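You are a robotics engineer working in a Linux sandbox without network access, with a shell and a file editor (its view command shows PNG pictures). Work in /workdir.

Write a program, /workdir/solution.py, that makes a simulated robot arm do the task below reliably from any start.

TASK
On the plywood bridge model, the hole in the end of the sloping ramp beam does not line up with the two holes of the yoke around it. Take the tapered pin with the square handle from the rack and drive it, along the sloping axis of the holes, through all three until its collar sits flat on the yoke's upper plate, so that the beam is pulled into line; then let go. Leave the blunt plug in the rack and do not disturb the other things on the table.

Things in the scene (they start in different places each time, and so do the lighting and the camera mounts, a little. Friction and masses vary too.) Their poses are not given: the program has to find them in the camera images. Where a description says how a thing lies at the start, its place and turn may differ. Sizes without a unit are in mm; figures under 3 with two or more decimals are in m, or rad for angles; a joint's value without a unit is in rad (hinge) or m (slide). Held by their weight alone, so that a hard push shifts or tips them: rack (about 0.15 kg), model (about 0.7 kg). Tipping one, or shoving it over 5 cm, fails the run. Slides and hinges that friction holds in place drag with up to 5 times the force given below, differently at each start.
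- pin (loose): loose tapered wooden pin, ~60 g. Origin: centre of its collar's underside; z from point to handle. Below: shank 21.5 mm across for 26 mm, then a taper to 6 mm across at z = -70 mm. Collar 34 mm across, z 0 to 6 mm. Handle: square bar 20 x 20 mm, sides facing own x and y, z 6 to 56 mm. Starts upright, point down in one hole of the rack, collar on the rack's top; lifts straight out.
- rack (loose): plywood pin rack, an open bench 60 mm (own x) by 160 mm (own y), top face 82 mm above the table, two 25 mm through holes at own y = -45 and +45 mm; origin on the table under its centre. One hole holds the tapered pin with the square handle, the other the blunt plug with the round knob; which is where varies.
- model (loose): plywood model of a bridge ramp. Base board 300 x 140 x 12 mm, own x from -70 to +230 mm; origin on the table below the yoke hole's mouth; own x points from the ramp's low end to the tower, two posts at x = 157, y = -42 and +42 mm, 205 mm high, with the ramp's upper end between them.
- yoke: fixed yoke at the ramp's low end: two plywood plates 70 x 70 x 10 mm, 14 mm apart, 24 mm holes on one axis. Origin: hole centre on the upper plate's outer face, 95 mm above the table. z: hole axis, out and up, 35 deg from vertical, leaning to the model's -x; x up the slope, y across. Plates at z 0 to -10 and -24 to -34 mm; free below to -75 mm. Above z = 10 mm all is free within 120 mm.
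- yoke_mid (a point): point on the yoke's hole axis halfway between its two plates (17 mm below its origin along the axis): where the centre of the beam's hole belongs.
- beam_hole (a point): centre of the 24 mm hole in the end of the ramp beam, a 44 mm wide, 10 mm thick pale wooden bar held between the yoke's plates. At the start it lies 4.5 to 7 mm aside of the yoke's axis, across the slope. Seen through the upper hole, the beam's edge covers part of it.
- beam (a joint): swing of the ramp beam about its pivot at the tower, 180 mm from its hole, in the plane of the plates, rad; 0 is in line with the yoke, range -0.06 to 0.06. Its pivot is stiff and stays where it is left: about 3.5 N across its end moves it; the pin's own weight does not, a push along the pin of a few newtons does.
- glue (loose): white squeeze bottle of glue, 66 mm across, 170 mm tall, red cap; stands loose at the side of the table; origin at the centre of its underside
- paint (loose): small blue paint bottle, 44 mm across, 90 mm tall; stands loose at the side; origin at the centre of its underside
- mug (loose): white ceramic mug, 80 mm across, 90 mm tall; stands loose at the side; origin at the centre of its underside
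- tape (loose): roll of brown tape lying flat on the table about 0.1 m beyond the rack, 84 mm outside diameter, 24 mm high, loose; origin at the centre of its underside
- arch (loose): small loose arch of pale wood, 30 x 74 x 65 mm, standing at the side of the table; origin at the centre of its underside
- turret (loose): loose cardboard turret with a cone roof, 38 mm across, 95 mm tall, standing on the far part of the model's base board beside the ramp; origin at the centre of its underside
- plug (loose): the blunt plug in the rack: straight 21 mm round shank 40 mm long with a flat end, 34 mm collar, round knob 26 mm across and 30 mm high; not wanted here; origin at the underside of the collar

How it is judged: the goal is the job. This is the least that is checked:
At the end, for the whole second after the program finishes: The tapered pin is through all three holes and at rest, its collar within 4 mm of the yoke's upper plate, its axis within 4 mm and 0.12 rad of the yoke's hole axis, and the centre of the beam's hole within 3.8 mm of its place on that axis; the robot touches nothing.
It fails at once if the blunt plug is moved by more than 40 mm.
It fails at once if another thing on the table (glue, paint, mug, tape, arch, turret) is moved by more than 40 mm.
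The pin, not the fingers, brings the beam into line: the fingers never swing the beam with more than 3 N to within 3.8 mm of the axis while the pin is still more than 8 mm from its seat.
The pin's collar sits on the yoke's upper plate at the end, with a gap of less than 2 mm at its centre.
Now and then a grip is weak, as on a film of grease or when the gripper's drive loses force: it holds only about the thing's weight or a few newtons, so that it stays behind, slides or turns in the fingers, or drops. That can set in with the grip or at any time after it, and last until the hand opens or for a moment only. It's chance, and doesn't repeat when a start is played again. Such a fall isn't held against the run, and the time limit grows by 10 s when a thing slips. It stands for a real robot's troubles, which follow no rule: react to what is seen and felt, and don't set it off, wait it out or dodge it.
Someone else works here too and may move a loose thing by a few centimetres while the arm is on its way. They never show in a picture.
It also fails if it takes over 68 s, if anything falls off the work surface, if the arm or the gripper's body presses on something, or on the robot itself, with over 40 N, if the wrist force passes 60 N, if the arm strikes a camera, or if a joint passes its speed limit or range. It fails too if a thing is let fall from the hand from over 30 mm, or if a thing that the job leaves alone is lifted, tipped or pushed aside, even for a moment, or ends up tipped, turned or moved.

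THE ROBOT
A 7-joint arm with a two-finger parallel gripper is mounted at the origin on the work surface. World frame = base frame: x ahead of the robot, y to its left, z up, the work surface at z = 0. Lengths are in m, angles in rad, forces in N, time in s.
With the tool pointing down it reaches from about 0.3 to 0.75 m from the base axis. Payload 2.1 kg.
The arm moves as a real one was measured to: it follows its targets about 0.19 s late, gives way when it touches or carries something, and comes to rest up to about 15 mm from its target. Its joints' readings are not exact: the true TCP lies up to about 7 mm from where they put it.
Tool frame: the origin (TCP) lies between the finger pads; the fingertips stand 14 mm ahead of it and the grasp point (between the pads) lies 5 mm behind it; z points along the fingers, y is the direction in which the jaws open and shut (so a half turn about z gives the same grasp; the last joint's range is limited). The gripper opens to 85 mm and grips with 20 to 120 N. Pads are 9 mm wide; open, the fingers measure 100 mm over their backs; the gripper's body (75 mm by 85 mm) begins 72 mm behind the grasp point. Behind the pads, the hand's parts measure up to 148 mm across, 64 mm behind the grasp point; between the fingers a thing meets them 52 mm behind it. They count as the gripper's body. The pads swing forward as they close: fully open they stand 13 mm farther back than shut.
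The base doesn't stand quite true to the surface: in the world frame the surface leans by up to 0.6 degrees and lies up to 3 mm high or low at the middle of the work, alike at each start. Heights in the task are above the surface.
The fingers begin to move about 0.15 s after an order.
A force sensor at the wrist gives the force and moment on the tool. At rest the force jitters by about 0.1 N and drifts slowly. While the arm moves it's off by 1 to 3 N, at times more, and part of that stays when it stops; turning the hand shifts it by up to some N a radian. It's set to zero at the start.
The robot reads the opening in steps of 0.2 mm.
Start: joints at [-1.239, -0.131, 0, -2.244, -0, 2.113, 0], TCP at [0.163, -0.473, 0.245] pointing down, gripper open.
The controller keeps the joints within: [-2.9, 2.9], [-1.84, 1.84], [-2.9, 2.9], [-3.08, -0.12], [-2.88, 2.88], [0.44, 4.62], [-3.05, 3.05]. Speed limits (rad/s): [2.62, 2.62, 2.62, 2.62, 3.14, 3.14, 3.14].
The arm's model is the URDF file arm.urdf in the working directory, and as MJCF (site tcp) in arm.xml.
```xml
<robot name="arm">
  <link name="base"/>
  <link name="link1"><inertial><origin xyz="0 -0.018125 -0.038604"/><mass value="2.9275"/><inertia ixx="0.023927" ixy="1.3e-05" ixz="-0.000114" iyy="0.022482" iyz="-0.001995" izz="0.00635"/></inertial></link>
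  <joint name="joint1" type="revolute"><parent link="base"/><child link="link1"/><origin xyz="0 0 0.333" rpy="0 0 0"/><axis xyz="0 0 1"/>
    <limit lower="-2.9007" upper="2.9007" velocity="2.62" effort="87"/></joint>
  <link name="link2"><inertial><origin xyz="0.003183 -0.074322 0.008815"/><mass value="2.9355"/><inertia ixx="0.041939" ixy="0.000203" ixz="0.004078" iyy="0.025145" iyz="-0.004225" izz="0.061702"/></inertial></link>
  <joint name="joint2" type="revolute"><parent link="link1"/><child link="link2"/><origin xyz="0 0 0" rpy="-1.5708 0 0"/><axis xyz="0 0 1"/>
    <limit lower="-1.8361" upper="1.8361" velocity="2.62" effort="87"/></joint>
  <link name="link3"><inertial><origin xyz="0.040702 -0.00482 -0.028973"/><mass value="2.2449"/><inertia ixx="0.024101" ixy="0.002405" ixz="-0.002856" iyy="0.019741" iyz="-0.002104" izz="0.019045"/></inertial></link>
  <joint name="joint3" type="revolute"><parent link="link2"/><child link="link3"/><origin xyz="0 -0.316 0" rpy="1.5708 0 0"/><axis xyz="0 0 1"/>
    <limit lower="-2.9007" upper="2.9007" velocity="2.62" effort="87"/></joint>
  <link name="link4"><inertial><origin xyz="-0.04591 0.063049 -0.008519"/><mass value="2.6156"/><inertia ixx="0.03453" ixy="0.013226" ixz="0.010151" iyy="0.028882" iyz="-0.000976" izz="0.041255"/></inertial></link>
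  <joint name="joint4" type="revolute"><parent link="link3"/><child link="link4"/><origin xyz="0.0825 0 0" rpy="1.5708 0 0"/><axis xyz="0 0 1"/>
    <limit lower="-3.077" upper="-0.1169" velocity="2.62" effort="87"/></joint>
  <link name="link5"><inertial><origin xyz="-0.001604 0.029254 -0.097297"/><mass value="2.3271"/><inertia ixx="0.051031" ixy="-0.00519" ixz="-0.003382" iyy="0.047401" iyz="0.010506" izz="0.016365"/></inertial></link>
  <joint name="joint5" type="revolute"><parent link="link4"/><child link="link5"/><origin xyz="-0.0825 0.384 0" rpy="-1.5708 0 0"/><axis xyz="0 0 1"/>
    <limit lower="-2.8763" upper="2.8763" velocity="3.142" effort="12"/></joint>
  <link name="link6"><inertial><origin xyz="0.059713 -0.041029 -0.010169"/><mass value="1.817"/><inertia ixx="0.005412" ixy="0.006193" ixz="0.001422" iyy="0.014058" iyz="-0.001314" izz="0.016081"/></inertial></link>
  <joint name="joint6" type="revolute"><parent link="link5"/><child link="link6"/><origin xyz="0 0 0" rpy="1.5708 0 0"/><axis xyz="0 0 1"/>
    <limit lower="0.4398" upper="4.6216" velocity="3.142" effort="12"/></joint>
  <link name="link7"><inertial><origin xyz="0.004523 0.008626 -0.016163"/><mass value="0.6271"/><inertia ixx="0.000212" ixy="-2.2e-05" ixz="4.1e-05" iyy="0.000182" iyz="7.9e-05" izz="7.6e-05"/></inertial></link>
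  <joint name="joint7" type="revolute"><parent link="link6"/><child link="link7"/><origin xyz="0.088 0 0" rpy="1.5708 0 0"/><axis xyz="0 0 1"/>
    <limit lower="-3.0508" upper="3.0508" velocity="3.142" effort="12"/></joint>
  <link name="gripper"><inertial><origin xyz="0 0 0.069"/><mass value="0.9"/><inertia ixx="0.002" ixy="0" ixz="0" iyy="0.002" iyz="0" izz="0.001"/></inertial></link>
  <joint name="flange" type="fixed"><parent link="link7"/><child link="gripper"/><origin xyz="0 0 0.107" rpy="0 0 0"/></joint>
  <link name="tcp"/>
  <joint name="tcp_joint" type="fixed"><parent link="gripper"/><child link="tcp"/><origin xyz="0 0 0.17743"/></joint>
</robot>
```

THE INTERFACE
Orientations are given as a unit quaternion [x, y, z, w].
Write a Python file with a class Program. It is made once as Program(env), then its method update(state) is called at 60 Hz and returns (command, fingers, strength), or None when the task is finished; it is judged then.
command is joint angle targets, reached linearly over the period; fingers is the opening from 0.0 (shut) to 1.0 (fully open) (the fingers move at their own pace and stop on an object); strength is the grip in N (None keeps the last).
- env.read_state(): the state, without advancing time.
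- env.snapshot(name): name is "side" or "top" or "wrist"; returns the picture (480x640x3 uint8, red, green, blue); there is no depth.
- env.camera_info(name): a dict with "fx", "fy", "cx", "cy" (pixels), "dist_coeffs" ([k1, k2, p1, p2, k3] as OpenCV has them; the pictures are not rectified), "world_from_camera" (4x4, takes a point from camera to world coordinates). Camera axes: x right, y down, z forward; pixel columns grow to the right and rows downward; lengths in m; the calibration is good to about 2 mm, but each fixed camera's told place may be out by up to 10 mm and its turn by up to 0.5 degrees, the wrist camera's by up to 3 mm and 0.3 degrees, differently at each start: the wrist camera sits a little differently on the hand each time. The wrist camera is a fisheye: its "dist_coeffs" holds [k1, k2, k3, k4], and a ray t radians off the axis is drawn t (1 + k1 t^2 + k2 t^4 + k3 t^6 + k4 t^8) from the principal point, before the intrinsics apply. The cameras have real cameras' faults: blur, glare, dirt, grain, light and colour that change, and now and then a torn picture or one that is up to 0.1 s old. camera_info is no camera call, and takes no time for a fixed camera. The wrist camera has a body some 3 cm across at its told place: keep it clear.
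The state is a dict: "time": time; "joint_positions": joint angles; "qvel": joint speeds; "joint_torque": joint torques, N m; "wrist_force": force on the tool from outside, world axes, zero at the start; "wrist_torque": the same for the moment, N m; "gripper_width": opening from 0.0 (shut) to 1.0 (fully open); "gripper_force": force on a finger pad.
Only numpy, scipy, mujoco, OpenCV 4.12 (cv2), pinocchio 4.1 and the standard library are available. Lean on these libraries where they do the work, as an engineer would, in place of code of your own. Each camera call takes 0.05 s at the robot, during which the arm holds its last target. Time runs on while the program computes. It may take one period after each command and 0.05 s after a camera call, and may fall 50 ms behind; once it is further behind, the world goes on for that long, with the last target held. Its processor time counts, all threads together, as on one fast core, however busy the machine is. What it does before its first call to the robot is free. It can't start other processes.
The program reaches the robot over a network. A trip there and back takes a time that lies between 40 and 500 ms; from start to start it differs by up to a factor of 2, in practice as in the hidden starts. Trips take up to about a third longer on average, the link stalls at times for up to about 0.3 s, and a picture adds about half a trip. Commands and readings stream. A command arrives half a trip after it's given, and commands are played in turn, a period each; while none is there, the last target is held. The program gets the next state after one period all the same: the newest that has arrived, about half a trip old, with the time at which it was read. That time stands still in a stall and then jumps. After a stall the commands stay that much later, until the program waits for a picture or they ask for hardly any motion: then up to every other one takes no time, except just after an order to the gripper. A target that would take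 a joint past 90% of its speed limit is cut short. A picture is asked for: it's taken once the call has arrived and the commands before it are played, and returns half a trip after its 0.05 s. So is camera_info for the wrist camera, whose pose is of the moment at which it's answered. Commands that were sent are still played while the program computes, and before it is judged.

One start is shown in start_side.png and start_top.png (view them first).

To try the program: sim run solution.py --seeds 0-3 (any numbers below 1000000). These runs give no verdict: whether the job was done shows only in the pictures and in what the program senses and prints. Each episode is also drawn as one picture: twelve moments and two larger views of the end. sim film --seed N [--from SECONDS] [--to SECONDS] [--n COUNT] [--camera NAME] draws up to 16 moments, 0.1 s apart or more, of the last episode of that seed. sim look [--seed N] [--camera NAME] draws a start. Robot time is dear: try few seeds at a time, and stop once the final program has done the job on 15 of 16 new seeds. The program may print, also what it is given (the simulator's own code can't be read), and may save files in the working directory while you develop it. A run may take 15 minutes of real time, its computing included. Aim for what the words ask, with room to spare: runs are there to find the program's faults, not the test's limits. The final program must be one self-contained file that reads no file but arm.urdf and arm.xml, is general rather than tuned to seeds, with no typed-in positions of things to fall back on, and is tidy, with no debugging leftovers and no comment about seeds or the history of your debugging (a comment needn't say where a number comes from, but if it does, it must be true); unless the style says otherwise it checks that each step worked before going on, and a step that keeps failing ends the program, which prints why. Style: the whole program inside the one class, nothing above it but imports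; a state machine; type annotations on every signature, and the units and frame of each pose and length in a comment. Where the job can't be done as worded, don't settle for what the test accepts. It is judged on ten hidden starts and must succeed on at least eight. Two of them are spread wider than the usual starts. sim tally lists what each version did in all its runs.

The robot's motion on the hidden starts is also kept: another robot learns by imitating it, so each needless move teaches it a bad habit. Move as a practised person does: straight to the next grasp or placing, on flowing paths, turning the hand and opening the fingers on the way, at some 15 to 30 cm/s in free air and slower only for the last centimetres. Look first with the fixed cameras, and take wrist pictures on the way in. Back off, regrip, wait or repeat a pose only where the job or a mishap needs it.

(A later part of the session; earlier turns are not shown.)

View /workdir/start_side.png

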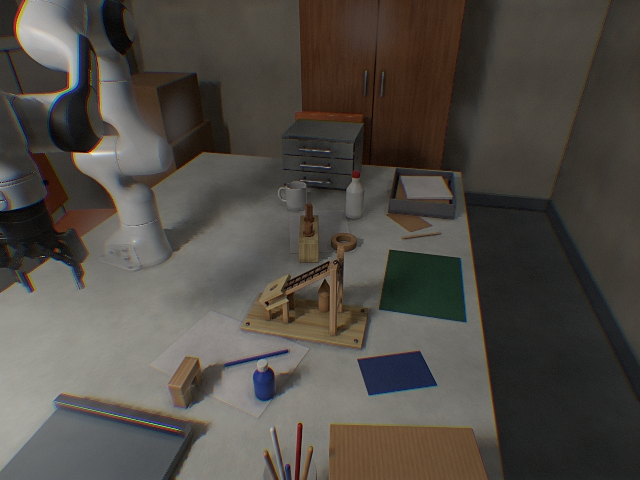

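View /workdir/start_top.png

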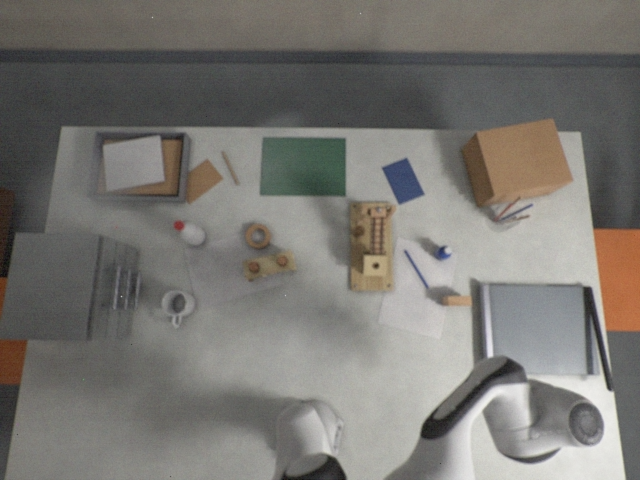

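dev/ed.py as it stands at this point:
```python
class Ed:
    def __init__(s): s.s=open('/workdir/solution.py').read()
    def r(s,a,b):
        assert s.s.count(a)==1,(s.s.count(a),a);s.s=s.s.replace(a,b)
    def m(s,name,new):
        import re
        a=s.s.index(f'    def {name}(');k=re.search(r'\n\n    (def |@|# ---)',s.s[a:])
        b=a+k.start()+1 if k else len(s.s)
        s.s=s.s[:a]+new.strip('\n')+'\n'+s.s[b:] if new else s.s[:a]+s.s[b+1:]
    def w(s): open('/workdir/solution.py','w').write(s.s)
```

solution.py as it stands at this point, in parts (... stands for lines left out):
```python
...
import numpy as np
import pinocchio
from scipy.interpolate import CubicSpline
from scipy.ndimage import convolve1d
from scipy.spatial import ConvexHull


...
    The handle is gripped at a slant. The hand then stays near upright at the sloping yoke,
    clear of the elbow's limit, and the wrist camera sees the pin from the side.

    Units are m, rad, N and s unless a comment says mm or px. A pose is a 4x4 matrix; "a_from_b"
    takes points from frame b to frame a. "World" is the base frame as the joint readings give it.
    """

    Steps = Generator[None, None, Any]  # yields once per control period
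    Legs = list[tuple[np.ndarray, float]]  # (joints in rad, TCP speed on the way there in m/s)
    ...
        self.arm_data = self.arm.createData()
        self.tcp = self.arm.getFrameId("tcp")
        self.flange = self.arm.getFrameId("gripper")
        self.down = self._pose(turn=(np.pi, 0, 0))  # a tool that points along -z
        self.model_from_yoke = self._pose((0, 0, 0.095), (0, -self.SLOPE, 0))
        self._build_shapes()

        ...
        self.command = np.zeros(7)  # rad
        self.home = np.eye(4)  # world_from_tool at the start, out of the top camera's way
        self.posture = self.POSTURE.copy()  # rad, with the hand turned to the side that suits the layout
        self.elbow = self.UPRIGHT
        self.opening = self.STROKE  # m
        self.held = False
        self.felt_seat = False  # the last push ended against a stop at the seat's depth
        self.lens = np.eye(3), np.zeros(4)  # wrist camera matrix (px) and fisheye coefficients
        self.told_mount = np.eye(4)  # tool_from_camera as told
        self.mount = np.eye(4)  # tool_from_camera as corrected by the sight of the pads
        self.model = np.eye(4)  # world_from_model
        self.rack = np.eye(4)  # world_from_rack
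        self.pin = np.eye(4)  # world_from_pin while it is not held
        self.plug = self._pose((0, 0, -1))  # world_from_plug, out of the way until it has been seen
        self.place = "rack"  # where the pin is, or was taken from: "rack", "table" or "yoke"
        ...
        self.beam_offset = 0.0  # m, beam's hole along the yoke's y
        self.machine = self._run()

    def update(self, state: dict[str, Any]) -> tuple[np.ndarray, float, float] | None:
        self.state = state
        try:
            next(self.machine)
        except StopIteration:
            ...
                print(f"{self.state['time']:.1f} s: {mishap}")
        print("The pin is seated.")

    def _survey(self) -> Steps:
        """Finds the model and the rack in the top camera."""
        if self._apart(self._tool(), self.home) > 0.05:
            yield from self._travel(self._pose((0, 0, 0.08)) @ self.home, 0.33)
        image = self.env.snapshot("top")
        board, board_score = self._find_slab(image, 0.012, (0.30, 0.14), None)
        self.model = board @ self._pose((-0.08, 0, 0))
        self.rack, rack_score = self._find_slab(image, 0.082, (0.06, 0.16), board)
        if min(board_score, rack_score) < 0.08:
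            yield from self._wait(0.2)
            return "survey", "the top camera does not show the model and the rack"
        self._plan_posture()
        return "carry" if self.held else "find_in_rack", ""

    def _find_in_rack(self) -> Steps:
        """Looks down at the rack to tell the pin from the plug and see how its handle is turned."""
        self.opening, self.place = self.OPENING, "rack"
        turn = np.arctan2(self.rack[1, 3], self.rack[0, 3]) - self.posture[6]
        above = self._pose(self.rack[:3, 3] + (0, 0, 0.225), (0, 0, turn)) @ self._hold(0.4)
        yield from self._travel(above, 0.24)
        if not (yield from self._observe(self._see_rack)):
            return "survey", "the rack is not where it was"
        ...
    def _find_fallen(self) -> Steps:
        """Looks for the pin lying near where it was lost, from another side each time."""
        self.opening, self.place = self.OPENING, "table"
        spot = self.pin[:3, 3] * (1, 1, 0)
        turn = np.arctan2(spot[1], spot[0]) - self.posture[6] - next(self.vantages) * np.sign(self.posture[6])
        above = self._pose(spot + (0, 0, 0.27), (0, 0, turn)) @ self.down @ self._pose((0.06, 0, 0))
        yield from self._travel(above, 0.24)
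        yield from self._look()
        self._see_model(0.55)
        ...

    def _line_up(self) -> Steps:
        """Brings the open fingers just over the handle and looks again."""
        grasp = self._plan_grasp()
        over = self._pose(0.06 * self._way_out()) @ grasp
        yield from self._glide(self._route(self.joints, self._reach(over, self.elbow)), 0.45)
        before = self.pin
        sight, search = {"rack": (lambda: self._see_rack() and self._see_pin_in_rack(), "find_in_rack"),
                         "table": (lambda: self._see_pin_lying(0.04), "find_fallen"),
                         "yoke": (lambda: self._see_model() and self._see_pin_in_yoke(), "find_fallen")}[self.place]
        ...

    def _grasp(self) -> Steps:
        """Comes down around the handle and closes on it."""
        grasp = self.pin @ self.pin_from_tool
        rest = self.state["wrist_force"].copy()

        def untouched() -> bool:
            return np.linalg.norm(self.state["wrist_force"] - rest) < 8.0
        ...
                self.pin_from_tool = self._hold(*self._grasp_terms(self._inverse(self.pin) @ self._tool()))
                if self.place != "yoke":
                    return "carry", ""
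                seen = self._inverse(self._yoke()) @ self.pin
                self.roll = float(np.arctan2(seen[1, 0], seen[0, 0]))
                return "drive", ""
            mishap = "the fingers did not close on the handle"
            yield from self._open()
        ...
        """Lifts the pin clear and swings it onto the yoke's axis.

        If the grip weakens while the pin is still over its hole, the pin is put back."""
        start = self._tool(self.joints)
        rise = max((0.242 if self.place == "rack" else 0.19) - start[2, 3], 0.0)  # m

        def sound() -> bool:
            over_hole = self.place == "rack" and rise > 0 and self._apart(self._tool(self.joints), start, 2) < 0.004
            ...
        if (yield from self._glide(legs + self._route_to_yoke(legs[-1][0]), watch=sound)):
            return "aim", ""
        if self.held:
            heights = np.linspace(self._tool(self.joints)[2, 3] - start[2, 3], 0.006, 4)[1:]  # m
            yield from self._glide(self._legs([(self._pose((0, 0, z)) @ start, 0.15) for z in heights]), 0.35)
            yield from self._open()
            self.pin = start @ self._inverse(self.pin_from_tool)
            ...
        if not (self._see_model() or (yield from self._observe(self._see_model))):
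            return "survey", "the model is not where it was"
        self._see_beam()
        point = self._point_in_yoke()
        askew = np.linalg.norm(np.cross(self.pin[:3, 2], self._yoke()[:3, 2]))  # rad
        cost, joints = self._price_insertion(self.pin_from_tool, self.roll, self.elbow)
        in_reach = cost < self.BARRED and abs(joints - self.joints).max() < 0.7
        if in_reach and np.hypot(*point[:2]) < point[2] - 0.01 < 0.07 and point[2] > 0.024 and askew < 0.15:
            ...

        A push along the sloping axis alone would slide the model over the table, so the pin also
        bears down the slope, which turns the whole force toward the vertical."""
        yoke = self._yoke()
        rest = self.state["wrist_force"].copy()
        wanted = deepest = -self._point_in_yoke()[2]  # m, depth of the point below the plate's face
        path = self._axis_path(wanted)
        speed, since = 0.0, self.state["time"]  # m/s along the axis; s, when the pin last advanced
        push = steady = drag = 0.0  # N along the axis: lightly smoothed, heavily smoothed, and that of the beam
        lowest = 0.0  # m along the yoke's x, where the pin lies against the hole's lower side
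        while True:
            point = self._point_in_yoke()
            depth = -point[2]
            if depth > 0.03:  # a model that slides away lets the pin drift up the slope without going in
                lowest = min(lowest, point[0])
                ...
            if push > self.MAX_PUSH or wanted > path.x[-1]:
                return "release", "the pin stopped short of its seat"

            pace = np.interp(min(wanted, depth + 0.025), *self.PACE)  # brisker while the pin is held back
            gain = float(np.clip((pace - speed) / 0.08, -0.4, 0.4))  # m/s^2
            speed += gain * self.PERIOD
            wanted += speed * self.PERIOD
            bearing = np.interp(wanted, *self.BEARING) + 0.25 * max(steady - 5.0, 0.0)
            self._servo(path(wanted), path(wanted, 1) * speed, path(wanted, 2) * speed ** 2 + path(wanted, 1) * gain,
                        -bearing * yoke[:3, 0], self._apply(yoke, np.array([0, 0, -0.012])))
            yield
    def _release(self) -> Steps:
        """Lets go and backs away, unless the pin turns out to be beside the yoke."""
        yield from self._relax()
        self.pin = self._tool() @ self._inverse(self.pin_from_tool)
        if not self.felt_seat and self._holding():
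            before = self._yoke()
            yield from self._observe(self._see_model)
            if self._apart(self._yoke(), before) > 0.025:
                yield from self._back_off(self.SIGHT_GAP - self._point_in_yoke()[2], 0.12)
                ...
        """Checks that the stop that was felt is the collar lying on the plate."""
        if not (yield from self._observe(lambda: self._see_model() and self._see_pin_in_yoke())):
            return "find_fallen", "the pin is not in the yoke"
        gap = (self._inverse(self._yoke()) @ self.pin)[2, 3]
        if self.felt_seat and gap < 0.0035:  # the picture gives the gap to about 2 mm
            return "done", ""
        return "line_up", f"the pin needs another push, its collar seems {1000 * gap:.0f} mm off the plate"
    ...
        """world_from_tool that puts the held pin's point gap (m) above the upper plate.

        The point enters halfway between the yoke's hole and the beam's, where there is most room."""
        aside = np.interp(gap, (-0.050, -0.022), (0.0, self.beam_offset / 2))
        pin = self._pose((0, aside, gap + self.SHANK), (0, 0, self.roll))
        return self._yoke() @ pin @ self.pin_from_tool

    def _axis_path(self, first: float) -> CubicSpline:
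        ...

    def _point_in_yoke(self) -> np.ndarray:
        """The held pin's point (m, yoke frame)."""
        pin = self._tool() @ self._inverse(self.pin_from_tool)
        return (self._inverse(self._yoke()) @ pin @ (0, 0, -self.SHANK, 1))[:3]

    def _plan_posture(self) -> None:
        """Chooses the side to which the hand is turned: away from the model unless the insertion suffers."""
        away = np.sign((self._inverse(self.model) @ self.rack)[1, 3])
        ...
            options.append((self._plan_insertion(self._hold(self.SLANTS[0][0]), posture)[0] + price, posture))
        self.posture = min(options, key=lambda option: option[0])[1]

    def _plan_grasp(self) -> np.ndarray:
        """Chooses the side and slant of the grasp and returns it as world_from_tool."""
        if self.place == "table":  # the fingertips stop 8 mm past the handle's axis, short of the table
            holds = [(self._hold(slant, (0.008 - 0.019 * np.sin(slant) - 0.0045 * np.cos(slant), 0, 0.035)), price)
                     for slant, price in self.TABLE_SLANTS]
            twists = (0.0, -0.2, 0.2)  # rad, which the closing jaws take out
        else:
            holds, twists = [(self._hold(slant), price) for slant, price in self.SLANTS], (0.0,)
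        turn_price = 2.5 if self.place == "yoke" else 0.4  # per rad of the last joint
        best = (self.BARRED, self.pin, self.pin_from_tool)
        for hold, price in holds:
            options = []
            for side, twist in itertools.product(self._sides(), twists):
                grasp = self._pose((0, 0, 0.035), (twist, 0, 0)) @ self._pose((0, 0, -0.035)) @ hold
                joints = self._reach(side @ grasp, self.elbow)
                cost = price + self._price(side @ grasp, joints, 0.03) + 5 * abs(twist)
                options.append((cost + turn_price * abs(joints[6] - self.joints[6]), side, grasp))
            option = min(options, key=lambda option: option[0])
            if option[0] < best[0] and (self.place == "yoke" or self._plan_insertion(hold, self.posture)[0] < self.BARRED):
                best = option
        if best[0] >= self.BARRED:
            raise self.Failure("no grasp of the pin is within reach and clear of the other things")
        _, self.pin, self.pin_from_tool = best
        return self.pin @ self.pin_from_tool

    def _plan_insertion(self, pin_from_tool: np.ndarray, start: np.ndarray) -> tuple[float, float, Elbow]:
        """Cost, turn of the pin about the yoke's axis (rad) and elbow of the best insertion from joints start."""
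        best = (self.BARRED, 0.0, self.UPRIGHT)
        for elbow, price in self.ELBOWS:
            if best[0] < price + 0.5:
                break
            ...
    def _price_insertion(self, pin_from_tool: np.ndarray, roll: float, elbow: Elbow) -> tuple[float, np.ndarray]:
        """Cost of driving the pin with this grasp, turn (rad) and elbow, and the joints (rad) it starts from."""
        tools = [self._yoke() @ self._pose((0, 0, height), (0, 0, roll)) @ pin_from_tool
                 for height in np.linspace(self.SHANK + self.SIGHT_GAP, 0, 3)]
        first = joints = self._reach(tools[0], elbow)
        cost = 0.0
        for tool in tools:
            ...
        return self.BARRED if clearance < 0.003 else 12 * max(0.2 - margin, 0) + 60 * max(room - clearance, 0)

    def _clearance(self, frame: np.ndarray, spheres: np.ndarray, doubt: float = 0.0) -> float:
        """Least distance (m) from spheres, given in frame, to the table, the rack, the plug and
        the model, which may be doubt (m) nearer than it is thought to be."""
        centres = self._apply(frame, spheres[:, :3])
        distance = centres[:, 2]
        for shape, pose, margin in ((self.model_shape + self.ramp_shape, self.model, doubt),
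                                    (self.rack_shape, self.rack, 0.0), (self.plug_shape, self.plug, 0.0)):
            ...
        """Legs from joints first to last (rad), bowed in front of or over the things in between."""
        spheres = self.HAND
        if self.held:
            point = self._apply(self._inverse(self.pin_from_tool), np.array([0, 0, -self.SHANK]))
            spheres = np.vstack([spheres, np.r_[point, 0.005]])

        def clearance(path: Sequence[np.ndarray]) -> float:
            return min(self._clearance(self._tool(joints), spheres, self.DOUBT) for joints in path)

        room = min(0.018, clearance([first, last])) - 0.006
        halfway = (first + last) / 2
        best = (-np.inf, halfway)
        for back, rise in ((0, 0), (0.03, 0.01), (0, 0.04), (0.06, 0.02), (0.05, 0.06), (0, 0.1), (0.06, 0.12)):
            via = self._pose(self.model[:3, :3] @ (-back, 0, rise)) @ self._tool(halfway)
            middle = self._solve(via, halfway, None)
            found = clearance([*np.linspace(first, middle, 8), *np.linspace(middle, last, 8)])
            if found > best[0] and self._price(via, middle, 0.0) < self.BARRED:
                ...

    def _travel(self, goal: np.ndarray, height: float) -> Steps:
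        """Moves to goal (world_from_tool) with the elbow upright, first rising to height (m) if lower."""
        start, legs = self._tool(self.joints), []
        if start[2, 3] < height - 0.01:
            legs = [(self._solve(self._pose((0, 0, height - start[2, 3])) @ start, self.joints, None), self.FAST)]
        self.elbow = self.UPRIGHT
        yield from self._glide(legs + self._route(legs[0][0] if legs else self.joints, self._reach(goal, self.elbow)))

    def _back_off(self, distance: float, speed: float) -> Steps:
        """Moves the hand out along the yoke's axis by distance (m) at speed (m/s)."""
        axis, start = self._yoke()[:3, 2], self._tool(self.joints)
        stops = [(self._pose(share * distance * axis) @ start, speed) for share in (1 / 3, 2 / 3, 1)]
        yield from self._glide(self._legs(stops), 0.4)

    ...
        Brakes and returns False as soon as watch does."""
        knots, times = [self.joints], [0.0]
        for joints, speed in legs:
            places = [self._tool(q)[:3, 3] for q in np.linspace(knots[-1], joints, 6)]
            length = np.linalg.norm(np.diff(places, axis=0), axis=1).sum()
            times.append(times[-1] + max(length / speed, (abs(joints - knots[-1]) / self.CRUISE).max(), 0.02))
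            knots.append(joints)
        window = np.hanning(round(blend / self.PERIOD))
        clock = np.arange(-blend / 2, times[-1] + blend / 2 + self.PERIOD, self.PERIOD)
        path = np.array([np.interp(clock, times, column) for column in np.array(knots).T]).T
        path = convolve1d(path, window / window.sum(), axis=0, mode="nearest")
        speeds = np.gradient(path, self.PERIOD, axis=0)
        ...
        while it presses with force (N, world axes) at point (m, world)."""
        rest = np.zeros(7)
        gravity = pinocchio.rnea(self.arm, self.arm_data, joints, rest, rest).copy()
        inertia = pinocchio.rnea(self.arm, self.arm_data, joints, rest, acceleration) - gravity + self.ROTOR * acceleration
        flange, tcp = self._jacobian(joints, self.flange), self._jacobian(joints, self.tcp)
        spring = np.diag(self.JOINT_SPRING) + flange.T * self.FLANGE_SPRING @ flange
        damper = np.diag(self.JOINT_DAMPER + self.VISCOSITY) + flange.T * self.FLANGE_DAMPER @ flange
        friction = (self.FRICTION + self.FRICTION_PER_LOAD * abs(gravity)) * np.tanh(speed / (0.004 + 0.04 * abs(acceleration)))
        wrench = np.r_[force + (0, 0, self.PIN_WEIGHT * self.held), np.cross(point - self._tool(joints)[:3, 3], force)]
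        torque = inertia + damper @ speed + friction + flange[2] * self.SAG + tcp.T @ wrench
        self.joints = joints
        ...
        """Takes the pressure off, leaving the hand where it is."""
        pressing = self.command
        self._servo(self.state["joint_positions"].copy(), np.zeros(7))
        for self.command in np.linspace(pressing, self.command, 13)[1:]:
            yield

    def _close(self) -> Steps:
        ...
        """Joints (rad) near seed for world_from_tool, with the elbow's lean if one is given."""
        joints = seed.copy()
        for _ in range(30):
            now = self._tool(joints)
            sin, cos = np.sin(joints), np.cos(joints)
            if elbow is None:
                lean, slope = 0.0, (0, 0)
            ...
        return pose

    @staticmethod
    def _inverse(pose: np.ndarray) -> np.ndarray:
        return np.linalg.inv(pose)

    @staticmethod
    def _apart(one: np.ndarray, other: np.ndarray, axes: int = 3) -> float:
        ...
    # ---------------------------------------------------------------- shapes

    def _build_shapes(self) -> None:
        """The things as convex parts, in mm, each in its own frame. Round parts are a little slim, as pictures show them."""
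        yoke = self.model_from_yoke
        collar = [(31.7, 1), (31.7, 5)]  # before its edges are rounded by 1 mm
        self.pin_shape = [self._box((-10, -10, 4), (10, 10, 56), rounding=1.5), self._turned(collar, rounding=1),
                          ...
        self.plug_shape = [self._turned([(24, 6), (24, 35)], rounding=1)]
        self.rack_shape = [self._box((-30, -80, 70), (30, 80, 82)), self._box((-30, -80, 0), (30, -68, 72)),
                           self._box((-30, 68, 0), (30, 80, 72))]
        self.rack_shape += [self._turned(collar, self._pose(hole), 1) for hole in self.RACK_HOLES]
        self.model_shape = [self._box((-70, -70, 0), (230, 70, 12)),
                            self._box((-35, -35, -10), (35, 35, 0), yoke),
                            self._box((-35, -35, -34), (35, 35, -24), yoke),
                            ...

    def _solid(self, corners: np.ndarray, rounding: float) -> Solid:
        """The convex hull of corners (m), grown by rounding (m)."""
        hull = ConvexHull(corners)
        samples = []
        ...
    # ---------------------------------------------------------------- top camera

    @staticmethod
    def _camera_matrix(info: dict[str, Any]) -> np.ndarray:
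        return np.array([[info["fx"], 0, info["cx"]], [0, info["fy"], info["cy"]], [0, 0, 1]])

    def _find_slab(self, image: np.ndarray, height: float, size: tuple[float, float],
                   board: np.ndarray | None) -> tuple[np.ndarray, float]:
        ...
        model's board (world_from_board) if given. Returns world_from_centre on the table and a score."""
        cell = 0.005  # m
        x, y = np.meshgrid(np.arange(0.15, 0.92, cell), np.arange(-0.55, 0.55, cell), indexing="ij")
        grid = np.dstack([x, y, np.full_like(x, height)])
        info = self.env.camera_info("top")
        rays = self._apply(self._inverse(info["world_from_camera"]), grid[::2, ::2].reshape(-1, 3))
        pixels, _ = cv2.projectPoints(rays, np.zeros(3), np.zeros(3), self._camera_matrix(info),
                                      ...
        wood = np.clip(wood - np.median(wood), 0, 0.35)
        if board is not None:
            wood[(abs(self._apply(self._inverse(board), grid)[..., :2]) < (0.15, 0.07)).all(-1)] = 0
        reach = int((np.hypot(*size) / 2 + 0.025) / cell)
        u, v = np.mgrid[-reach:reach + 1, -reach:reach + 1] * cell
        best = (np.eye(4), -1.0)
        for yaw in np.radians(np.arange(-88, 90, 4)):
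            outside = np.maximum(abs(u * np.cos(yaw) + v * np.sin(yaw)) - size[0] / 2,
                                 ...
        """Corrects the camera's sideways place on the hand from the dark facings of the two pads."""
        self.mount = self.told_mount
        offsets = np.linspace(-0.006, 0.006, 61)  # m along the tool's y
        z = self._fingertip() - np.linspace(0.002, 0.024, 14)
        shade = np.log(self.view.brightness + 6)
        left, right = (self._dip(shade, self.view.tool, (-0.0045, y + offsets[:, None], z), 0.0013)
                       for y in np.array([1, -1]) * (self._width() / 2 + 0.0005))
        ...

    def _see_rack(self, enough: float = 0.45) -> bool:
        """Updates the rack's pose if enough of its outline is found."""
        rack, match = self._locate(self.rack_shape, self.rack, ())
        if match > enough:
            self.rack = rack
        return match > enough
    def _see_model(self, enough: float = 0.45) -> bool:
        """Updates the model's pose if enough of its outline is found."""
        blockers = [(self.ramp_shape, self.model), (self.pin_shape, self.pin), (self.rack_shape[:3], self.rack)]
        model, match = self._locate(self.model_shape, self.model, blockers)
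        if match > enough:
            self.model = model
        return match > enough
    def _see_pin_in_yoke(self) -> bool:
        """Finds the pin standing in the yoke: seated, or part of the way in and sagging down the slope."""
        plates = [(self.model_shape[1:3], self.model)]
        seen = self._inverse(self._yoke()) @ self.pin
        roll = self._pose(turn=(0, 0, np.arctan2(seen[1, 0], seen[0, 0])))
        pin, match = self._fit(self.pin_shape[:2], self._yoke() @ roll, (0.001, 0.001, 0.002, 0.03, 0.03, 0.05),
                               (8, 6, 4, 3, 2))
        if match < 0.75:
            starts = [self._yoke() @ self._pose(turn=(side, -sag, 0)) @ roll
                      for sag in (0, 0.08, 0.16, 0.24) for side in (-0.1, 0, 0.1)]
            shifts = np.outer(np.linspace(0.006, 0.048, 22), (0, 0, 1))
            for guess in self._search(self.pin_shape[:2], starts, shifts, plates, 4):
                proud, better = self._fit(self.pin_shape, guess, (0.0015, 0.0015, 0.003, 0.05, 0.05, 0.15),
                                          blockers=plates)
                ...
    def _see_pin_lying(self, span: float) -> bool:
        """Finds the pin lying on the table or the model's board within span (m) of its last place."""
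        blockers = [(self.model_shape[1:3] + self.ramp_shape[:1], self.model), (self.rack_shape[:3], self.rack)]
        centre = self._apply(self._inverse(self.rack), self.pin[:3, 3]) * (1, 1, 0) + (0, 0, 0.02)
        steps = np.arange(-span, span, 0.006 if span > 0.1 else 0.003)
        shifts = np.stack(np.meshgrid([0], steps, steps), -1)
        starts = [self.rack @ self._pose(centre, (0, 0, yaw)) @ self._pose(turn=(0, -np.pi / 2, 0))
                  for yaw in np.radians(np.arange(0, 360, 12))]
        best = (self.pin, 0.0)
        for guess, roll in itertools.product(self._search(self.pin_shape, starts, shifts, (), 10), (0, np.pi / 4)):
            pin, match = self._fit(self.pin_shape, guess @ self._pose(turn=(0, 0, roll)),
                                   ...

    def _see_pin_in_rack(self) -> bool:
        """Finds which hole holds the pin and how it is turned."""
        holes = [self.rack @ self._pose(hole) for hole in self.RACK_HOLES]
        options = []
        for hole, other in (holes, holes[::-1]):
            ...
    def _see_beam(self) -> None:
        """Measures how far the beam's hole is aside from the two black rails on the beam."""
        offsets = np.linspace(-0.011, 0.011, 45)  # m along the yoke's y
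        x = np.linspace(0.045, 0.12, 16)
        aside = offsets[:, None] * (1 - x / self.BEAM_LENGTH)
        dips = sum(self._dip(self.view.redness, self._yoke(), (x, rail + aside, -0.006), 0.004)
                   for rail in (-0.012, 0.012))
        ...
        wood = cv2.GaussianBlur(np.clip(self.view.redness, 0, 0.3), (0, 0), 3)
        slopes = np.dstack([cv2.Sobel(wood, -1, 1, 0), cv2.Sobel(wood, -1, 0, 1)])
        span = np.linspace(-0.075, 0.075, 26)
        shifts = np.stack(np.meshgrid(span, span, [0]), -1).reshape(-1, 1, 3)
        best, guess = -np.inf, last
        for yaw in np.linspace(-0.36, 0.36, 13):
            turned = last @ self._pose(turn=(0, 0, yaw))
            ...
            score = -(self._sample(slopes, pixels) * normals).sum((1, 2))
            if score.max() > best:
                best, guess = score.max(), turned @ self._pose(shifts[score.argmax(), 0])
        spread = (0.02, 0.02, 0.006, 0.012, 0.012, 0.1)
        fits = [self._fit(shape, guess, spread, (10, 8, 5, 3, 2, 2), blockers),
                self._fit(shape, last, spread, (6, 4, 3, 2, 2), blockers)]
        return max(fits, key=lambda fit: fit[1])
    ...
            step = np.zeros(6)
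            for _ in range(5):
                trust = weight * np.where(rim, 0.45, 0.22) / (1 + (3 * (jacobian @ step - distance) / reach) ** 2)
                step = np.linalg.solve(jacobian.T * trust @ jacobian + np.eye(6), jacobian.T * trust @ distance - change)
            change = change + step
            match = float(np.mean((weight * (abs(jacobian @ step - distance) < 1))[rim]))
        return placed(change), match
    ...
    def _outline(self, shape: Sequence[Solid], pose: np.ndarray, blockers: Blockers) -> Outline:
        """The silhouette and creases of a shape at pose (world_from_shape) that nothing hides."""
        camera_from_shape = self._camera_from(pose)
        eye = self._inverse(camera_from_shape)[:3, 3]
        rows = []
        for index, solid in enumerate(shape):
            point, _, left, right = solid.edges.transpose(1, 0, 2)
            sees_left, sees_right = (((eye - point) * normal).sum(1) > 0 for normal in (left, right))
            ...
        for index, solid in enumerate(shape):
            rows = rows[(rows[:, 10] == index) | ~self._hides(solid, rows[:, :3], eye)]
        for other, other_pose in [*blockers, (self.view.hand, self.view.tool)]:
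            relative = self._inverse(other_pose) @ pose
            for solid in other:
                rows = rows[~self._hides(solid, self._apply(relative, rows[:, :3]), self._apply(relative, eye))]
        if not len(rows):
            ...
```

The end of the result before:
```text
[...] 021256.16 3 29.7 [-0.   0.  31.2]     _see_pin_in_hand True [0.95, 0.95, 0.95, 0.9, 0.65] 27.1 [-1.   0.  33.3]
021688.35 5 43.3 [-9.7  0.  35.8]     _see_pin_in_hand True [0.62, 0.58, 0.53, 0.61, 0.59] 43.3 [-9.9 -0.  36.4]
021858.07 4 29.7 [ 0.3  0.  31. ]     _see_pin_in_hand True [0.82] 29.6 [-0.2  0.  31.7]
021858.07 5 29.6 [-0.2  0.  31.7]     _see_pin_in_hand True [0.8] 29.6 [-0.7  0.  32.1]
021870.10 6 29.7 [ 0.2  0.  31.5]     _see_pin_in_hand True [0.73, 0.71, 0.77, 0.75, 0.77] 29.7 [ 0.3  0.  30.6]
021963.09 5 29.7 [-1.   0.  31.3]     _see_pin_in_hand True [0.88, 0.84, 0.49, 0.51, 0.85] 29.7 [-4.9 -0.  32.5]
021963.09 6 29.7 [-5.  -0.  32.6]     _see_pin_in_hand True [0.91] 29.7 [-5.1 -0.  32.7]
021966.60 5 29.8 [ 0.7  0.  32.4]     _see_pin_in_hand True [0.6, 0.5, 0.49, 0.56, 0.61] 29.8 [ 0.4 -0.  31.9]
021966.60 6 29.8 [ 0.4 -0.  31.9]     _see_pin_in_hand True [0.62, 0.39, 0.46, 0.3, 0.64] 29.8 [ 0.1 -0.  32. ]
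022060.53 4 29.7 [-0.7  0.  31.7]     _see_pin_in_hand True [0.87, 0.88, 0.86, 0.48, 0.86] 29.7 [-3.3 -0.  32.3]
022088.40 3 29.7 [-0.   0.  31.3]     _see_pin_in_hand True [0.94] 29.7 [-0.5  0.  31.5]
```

```bash
cd /workdir && python - <<'E'
import sys;sys.path.insert(0,'dev')
from ed import *
e=Ed()
e.r('''    Units are m, rad, N and s unless a comment says mm or px. A pose is a 4x4 matrix; "a_from_b"
    takes points from frame b to frame a. "World" is the base frame as the joint readings give it.
''','''    Units are m, rad, N and s unless a comment says mm or px. A pose is a 4x4 matrix; "a_from_b"
    takes points from frame b to frame a. "World" is the base frame as the joint readings give it.
    The other frames are those of the task: tool, camera, pin, plug, rack, model and yoke.
''')
e.r("        self.down = self._pose(turn=(np.pi, 0, 0))  # a tool that points along -z\n        self.model_from_yoke = self._pose((0, 0, 0.095), (0, -self.SLOPE, 0))",
    "        self.down = self._pose(turn=(np.pi, 0, 0))  # frame_from_tool for a tool that points along a frame's -z\n        self.model_from_yoke = self._pose((0, 0, 0.095), (0, -self.SLOPE, 0))  # m, rad")
e.r("        self.pin = np.eye(4)  # world_from_pin while it is not held","        self.pin = np.eye(4)  # world_from_pin, as last seen or felt")
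e.r("        self.held = False\n        self.felt","        self.held = False  # the pin is in the fingers\n        self.felt")
e.r("        self.elbow = self.UPRIGHT\n        self.opening = self.STROKE  # m","        self.elbow = self.UPRIGHT  # the lean that the elbow keeps\n        self.opening = self.STROKE  # m between the pads, as ordered")
e.r('''float, float] | None:
        self.state = state''','''float, float] | None:
        """Advances the state machine by one period: joint targets (rad), opening (0 to 1), grip (N)."""
        self.state = state''')
e.m('_survey','''
    def _survey(self) -> Steps:
        """Finds the model and the rack in the top camera."""
        if self._apart(self._tool(), self.home) > 0.05:
            yield from self._travel(self._pose((0, 0, 0.08)) @ self.home, 0.33)  # m, world z
        image = self.env.snapshot("top")
        board, board_score = self._find_slab(image, 0.012, (0.30, 0.14), None)  # world_from_board, at its centre
        self.model = board @ self._pose((-0.08, 0, 0))  # m, board frame
        self.rack, rack_score = self._find_slab(image, 0.082, (0.06, 0.16), board)
        if min(board_score, rack_score) < 0.08:
            yield from self._wait(0.2)
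            return "survey", "the top camera does not show the model and the rack"
        self._plan_posture()
        return "carry" if self.held else "find_in_rack", ""
''')
e.r('''self.rack[0, 3]) - self.posture[6]
        above = self._pose(self.rack[:3, 3] + (0, 0, 0.225), (0, 0, turn)) @ self._hold(0.4)
''','''self.rack[0, 3]) - self.posture[6]  # rad about world z
        above = self._pose(self.rack[:3, 3] + (0, 0, 0.225), (0, 0, turn)) @ self._hold(0.4)  # world_from_tool
''')
e.r('''        spot = self.pin[:3, 3] * (1, 1, 0)
        turn = np.arctan2(spot[1], spot[0]) - self.posture[6] - next(self.vantages) * np.sign(self.posture[6])
        above = self._pose(spot + (0, 0, 0.27), (0, 0, turn)) @ self.down @ self._pose((0.06, 0, 0))
''','''        spot = np.r_[self.pin[:2, 3], 0.27]  # m, world
        wrist = self.posture[6] + next(self.vantages) * np.sign(self.posture[6])  # rad, last joint
        turn = np.arctan2(spot[1], spot[0]) - wrist  # rad about world z
        above = self._pose(spot, (0, 0, turn)) @ self.down @ self._pose((0.06, 0, 0))  # world_from_tool
''')
e.r('''        grasp = self._plan_grasp()
        over = self._pose(0.06 * self._way_out()) @ grasp
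''','''        grasp = self._plan_grasp()  # world_from_tool
        over = self._pose(0.06 * self._way_out()) @ grasp  # world_from_tool
''')
e.r("        before = self.pin\n","        before = self.pin  # world_from_pin\n")
e.r('''        grasp = self.pin @ self.pin_from_tool
        rest = self.state["wrist_force"].copy()
''','''        grasp = self.pin @ self.pin_from_tool  # world_from_tool
        rest = self.state["wrist_force"].copy()  # N, world axes
''')
e.r('''                seen = self._inverse(self._yoke()) @ self.pin
                self.roll = float(np.arctan2(seen[1, 0], seen[0, 0]))
''','''                self.roll = self._roll_in_yoke()
''')
e.r('''        seen = self._inverse(self._yoke()) @ self.pin
        roll = self._pose(turn=(0, 0, np.arctan2(seen[1, 0], seen[0, 0])))
''','''        roll = self._pose(turn=(0, 0, self._roll_in_yoke()))  # yoke_from_pin when seated
''')
e.r('''    def _plan_posture(self)''','''    def _roll_in_yoke(self) -> float:
        """The pin's turn about the yoke's axis (rad)."""
        yoke_from_pin = self._inverse(self._yoke()) @ self.pin
        return float(np.arctan2(yoke_from_pin[1, 0], yoke_from_pin[0, 0]))

    def _plan_posture(self)''')
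e.r('''        start = self._tool(self.joints)
        rise = max((0.242 if self.place == "rack" else 0.19) - start[2, 3], 0.0)  # m
''','''        start = self._tool(self.joints)  # world_from_tool
        rise = max((0.242 if self.place == "rack" else 0.19) - start[2, 3], 0.0)  # m along world z
''')
e.r("0.006, 4)[1:]  # m\n","0.006, 4)[1:]  # m above the start\n")
e.r("        point = self._point_in_yoke()\n        askew","        point = self._point_in_yoke()  # m, yoke frame\n        askew")
e.r('''        yoke = self._yoke()
        rest = self.state["wrist_force"].copy()
''','''        yoke = self._yoke()  # world_from_yoke
        rest = self.state["wrist_force"].copy()  # N, world axes
''')
e.r('''            point = self._point_in_yoke()
            depth = -point[2]
''','''            point = self._point_in_yoke()  # m, yoke frame
            depth = -point[2]
''')
e.r("*self.PACE)  # brisker while","*self.PACE)  # m/s, brisker while")
e.r("+ 0.25 * max(steady - 5.0, 0.0)\n","+ 0.25 * max(steady - 5.0, 0.0)  # N\n")
e.r("            before = self._yoke()\n","            before = self._yoke()  # world_from_yoke\n")
e.r("        gap = (self._inverse(self._yoke()) @ self.pin)[2, 3]\n","        gap = (self._inverse(self._yoke()) @ self.pin)[2, 3]  # m along the yoke's z\n")
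e.r('''        aside = np.interp(gap, (-0.050, -0.022), (0.0, self.beam_offset / 2))
        pin = self._pose((0, aside, gap + self.SHANK), (0, 0, self.roll))
        return self._yoke() @ pin @ self.pin_from_tool''','''        aside = np.interp(gap, (-0.050, -0.022), (0.0, self.beam_offset / 2))  # m along the yoke's y
        yoke_from_pin = self._pose((0, aside, gap + self.SHANK), (0, 0, self.roll))
        return self._yoke() @ yoke_from_pin @ self.pin_from_tool''')
e.r('''        pin = self._tool() @ self._inverse(self.pin_from_tool)
        return (self._inverse(self._yoke()) @ pin @ (0, 0, -self.SHANK, 1))[:3]''','''        yoke_from_pin = self._inverse(self._yoke()) @ self._tool() @ self._inverse(self.pin_from_tool)
        return self._apply(yoke_from_pin, np.array([0, 0, -self.SHANK]))''')
e.m('_plan_grasp','''
    def _plan_grasp(self) -> np.ndarray:
        """Chooses the side and slant of the grasp and returns it as world_from_tool."""
        middle = self._pose((0, 0, 0.035))  # m, pin frame: where a lying pin is gripped
        if self.place == "table":  # the fingertips stop 8 mm past the handle's axis, short of the table
            holds = [(middle @ self._hold(slant, (0.008 - 0.019 * np.sin(slant) - 0.0045 * np.cos(slant), 0, 0)), price)
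                     for slant, price in self.TABLE_SLANTS]
            twists = (0.0, -0.2, 0.2)  # rad about the pin's x, which the closing jaws take out
        else:
            holds, twists = [(self._hold(slant), price) for slant, price in self.SLANTS], (0.0,)
        turn_price = 2.5 if self.place == "yoke" else 0.4  # per rad of the last joint
        best = (self.BARRED, self.pin, self.pin_from_tool)
        for hold, price in holds:
            options = []
            for side, twist in itertools.product(self._sides(), twists):
                grasp = middle @ self._pose(turn=(twist, 0, 0)) @ self._inverse(middle) @ hold  # pin_from_tool
                joints = self._reach(side @ grasp, self.elbow)
                cost = price + self._price(side @ grasp, joints, 0.03) + 5 * abs(twist)
                options.append((cost + turn_price * abs(joints[6] - self.joints[6]), side, grasp))
            option = min(options, key=lambda option: option[0])
            if option[0] >= best[0]:
                continue
            if self.place == "yoke" or self._plan_insertion(hold, self.posture)[0] < self.BARRED:
                best = option
        if best[0] >= self.BARRED:
            raise self.Failure("no grasp of the pin is within reach and clear of the other things")
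        _, self.pin, self.pin_from_tool = best
        return self.pin @ self.pin_from_tool
''')
e.r("self.SHANK + self.SIGHT_GAP, 0, 3)]\n","self.SHANK + self.SIGHT_GAP, 0, 3)]  # world_from_tool\n")
e.r('''given in frame, to the table, the rack, the plug and
        the model, which may be doubt (m) nearer than it is thought to be."""
        centres = self._apply(frame, spheres[:, :3])
''','''given in frame (world_from_frame), to the table, the rack,
        the plug and the model, which may be doubt (m) nearer than it is thought to be."""
        centres = self._apply(frame, spheres[:, :3])  # m, world
''')
e.r("            point = self._apply(self._inverse(self.pin_from_tool), np.array([0, 0, -self.SHANK]))\n","            point = self._apply(self._inverse(self.pin_from_tool), np.array([0, 0, -self.SHANK]))  # m, tool frame\n")
e.r("clearance([first, last])) - 0.006\n","clearance([first, last])) - 0.006  # m\n")
e.r("@ (-back, 0, rise)) @ self._tool(halfway)\n","@ (-back, 0, rise)) @ self._tool(halfway)  # m, model axes\n")
e.r("        start, legs = self._tool(self.joints), []\n","        start, legs = self._tool(self.joints), []  # world_from_tool\n")
e.r("        axis, start = self._yoke()[:3, 2], self._tool(self.joints)\n","        axis, start = self._yoke()[:3, 2], self._tool(self.joints)  # world axes; world_from_tool\n")
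e.r("np.linspace(knots[-1], joints, 6)]\n","np.linspace(knots[-1], joints, 6)]  # m, world\n")
e.r('''        inertia = pinocchio.rnea(self.arm, self.arm_data, joints, rest, acceleration) - gravity + self.ROTOR * acceleration
''','''        inertia = pinocchio.rnea(self.arm, self.arm_data, joints, rest, acceleration) - gravity
        inertia += self.ROTOR * acceleration
''')
e.r('''        friction = (self.FRICTION + self.FRICTION_PER_LOAD * abs(gravity)) * np.tanh(speed / (0.004 + 0.04 * abs(acceleration)))
''','''        sliding = np.tanh(speed / (0.004 + 0.04 * abs(acceleration)))
        friction = (self.FRICTION + self.FRICTION_PER_LOAD * abs(gravity)) * sliding
''')
e.r('''        for self.command in np.linspace(pressing, self.command, 13)[1:]:
            yield''','''        for command in np.linspace(pressing, self.command, 13)[1:]:
            self.command = command
            yield''')
e.r("            now = self._tool(joints)\n","            now = self._tool(joints)  # world_from_tool\n")
e.r('''    def _inverse(pose: np.ndarray) -> np.ndarray:
''','''    def _inverse(pose: np.ndarray) -> np.ndarray:
        """b_from_a, given a_from_b."""
''')
e.r('''        """The things as convex parts, in mm, each in its own frame. Round parts are a little slim, as pictures show them."""
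''','''        """The things as convex parts (mm, each in its own frame). Round parts are drawn a little slim,
        as they appear in the pictures."""
''')
e.r('''    def _camera_matrix(info: dict[str, Any]) -> np.ndarray:
''','''    def _camera_matrix(info: dict[str, Any]) -> np.ndarray:
        """A camera's intrinsic matrix (px)."""
''')
e.r("        grid = np.dstack([x, y, np.full_like(x, height)])\n","        grid = np.dstack([x, y, np.full_like(x, height)])  # m, world\n")
e.r("0.025) / cell)\n        u, v = np.mgrid[-reach:reach + 1, -reach:reach + 1] * cell\n","0.025) / cell)  # cells\n        u, v = np.mgrid[-reach:reach + 1, -reach:reach + 1] * cell  # m from the centre, world axes\n")
e.r("np.linspace(0.002, 0.024, 14)\n","np.linspace(0.002, 0.024, 14)  # m, tool frame\n")
e.r("        rack, match = self._locate(self.rack_shape, self.rack, ())\n","        rack, match = self._locate(self.rack_shape, self.rack, ())  # world_from_rack\n")
e.r("self.model, blockers)\n        if match > enough","self.model, blockers)  # world_from_model\n        if match > enough")
e.r("for side in (-0.1, 0, 0.1)]\n","for side in (-0.1, 0, 0.1)]  # world_from_pin\n")
e.r("0.048, 22), (0, 0, 1))\n","0.048, 22), (0, 0, 1))  # m, pin frame\n")
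e.r("* (1, 1, 0) + (0, 0, 0.02)\n","* (1, 1, 0) + (0, 0, 0.02)  # m, rack frame\n")
e.r("np.meshgrid([0], steps, steps), -1)\n","np.meshgrid([0], steps, steps), -1)  # m, pin frame\n")
e.r("np.arange(0, 360, 12))]\n","np.arange(0, 360, 12))]  # world_from_pin\n")
e.r("for hole in self.RACK_HOLES]\n        options","for hole in self.RACK_HOLES]  # world_from_hole\n        options")
e.r("        x = np.linspace(0.045, 0.12, 16)\n","        x = np.linspace(0.045, 0.12, 16)  # m along the yoke's x\n")
e.r("-1).reshape(-1, 1, 3)\n","-1).reshape(-1, 1, 3)  # m, shape's frame\n")
e.r("        spread = (0.02, 0.02, 0.006, 0.012, 0.012, 0.1)\n","        spread = (0.02, 0.02, 0.006, 0.012, 0.012, 0.1)  # m and rad, shape's frame\n")
e.r('''                step = np.linalg.solve(jacobian.T * trust @ jacobian + np.eye(6), jacobian.T * trust @ distance - change)
''','''                weighted = jacobian.T * trust
                step = np.linalg.solve(weighted @ jacobian + np.eye(6), weighted @ distance - change)
''')
e.r("camera_from_shape)[:3, 3]\n        rows = []\n","camera_from_shape)[:3, 3]  # m, shape's frame\n        rows = []  # per sample: point, tangent, outward direction, whether on the rim, solid's index\n")
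e.r("            relative = self._inverse(other_pose) @ pose\n","            relative = self._inverse(other_pose) @ pose  # other_from_shape\n")
e.w()
E
awk 'length>120{print FILENAME":"FNR": "length}' solution.py; python - <<'E'
import ast,re
s=open('/workdir/solution.py').read();t=ast.parse(s)
print([type(n).__name__ for n in t.body])
for n in ast.walk(t):
    if isinstance(n,ast.FunctionDef):
        if n.returns is None or any(a.annotation is None for a in n.args.args if a.arg!='self'): print('annot',n.name)
        if len(re.findall(r'\b'+n.name+r'\b',s))<2: print('unused',n.name)
for c in set(re.findall(r'\b[A-Z_]{3,}\b',s))|set(re.findall(r'self\.(\w+)',s))|{'Callable','Sequence','convolve1d','ConvexHull','itertools'}:
    if len(re.findall(r'\b'+c+r'\b',s))<2: print('once',c)
print(len(s.splitlines()))
E
grep -n -i "seed" solution.py; OMP_NUM_THREADS=1 python dev/plan_test.py 100
```

```text
['Import', 'ImportFrom', 'ImportFrom', 'Import', 'Import', 'Import', 'ImportFrom', 'ImportFrom', 'ImportFrom', 'ClassDef']
unused __init__
unused update
once BORDER_REPLICATE
once LOCAL_WORLD_ALIGNED
once INTER_LINEAR
1127
687:        seed = self.POSTURE + (bearing - elbow[1], *elbow, 0, 0, 0, 0)
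688:        seed[6] = bearing - np.arctan2(tool[1, 0], tool[0, 0])
689:        joints = self._solve(tool, seed, elbow)
693:    def _solve(self, tool: np.ndarray, seed: np.ndarray, elbow: Elbow | None) -> np.ndarray:
694:        """Joints (rad) near seed for world_from_tool, with the elbow's lean if one is given."""
695:        joints = seed.copy()
bash:   785 Killed                     OMP_NUM_THREADS=1 python dev/plan_test.py 100
```

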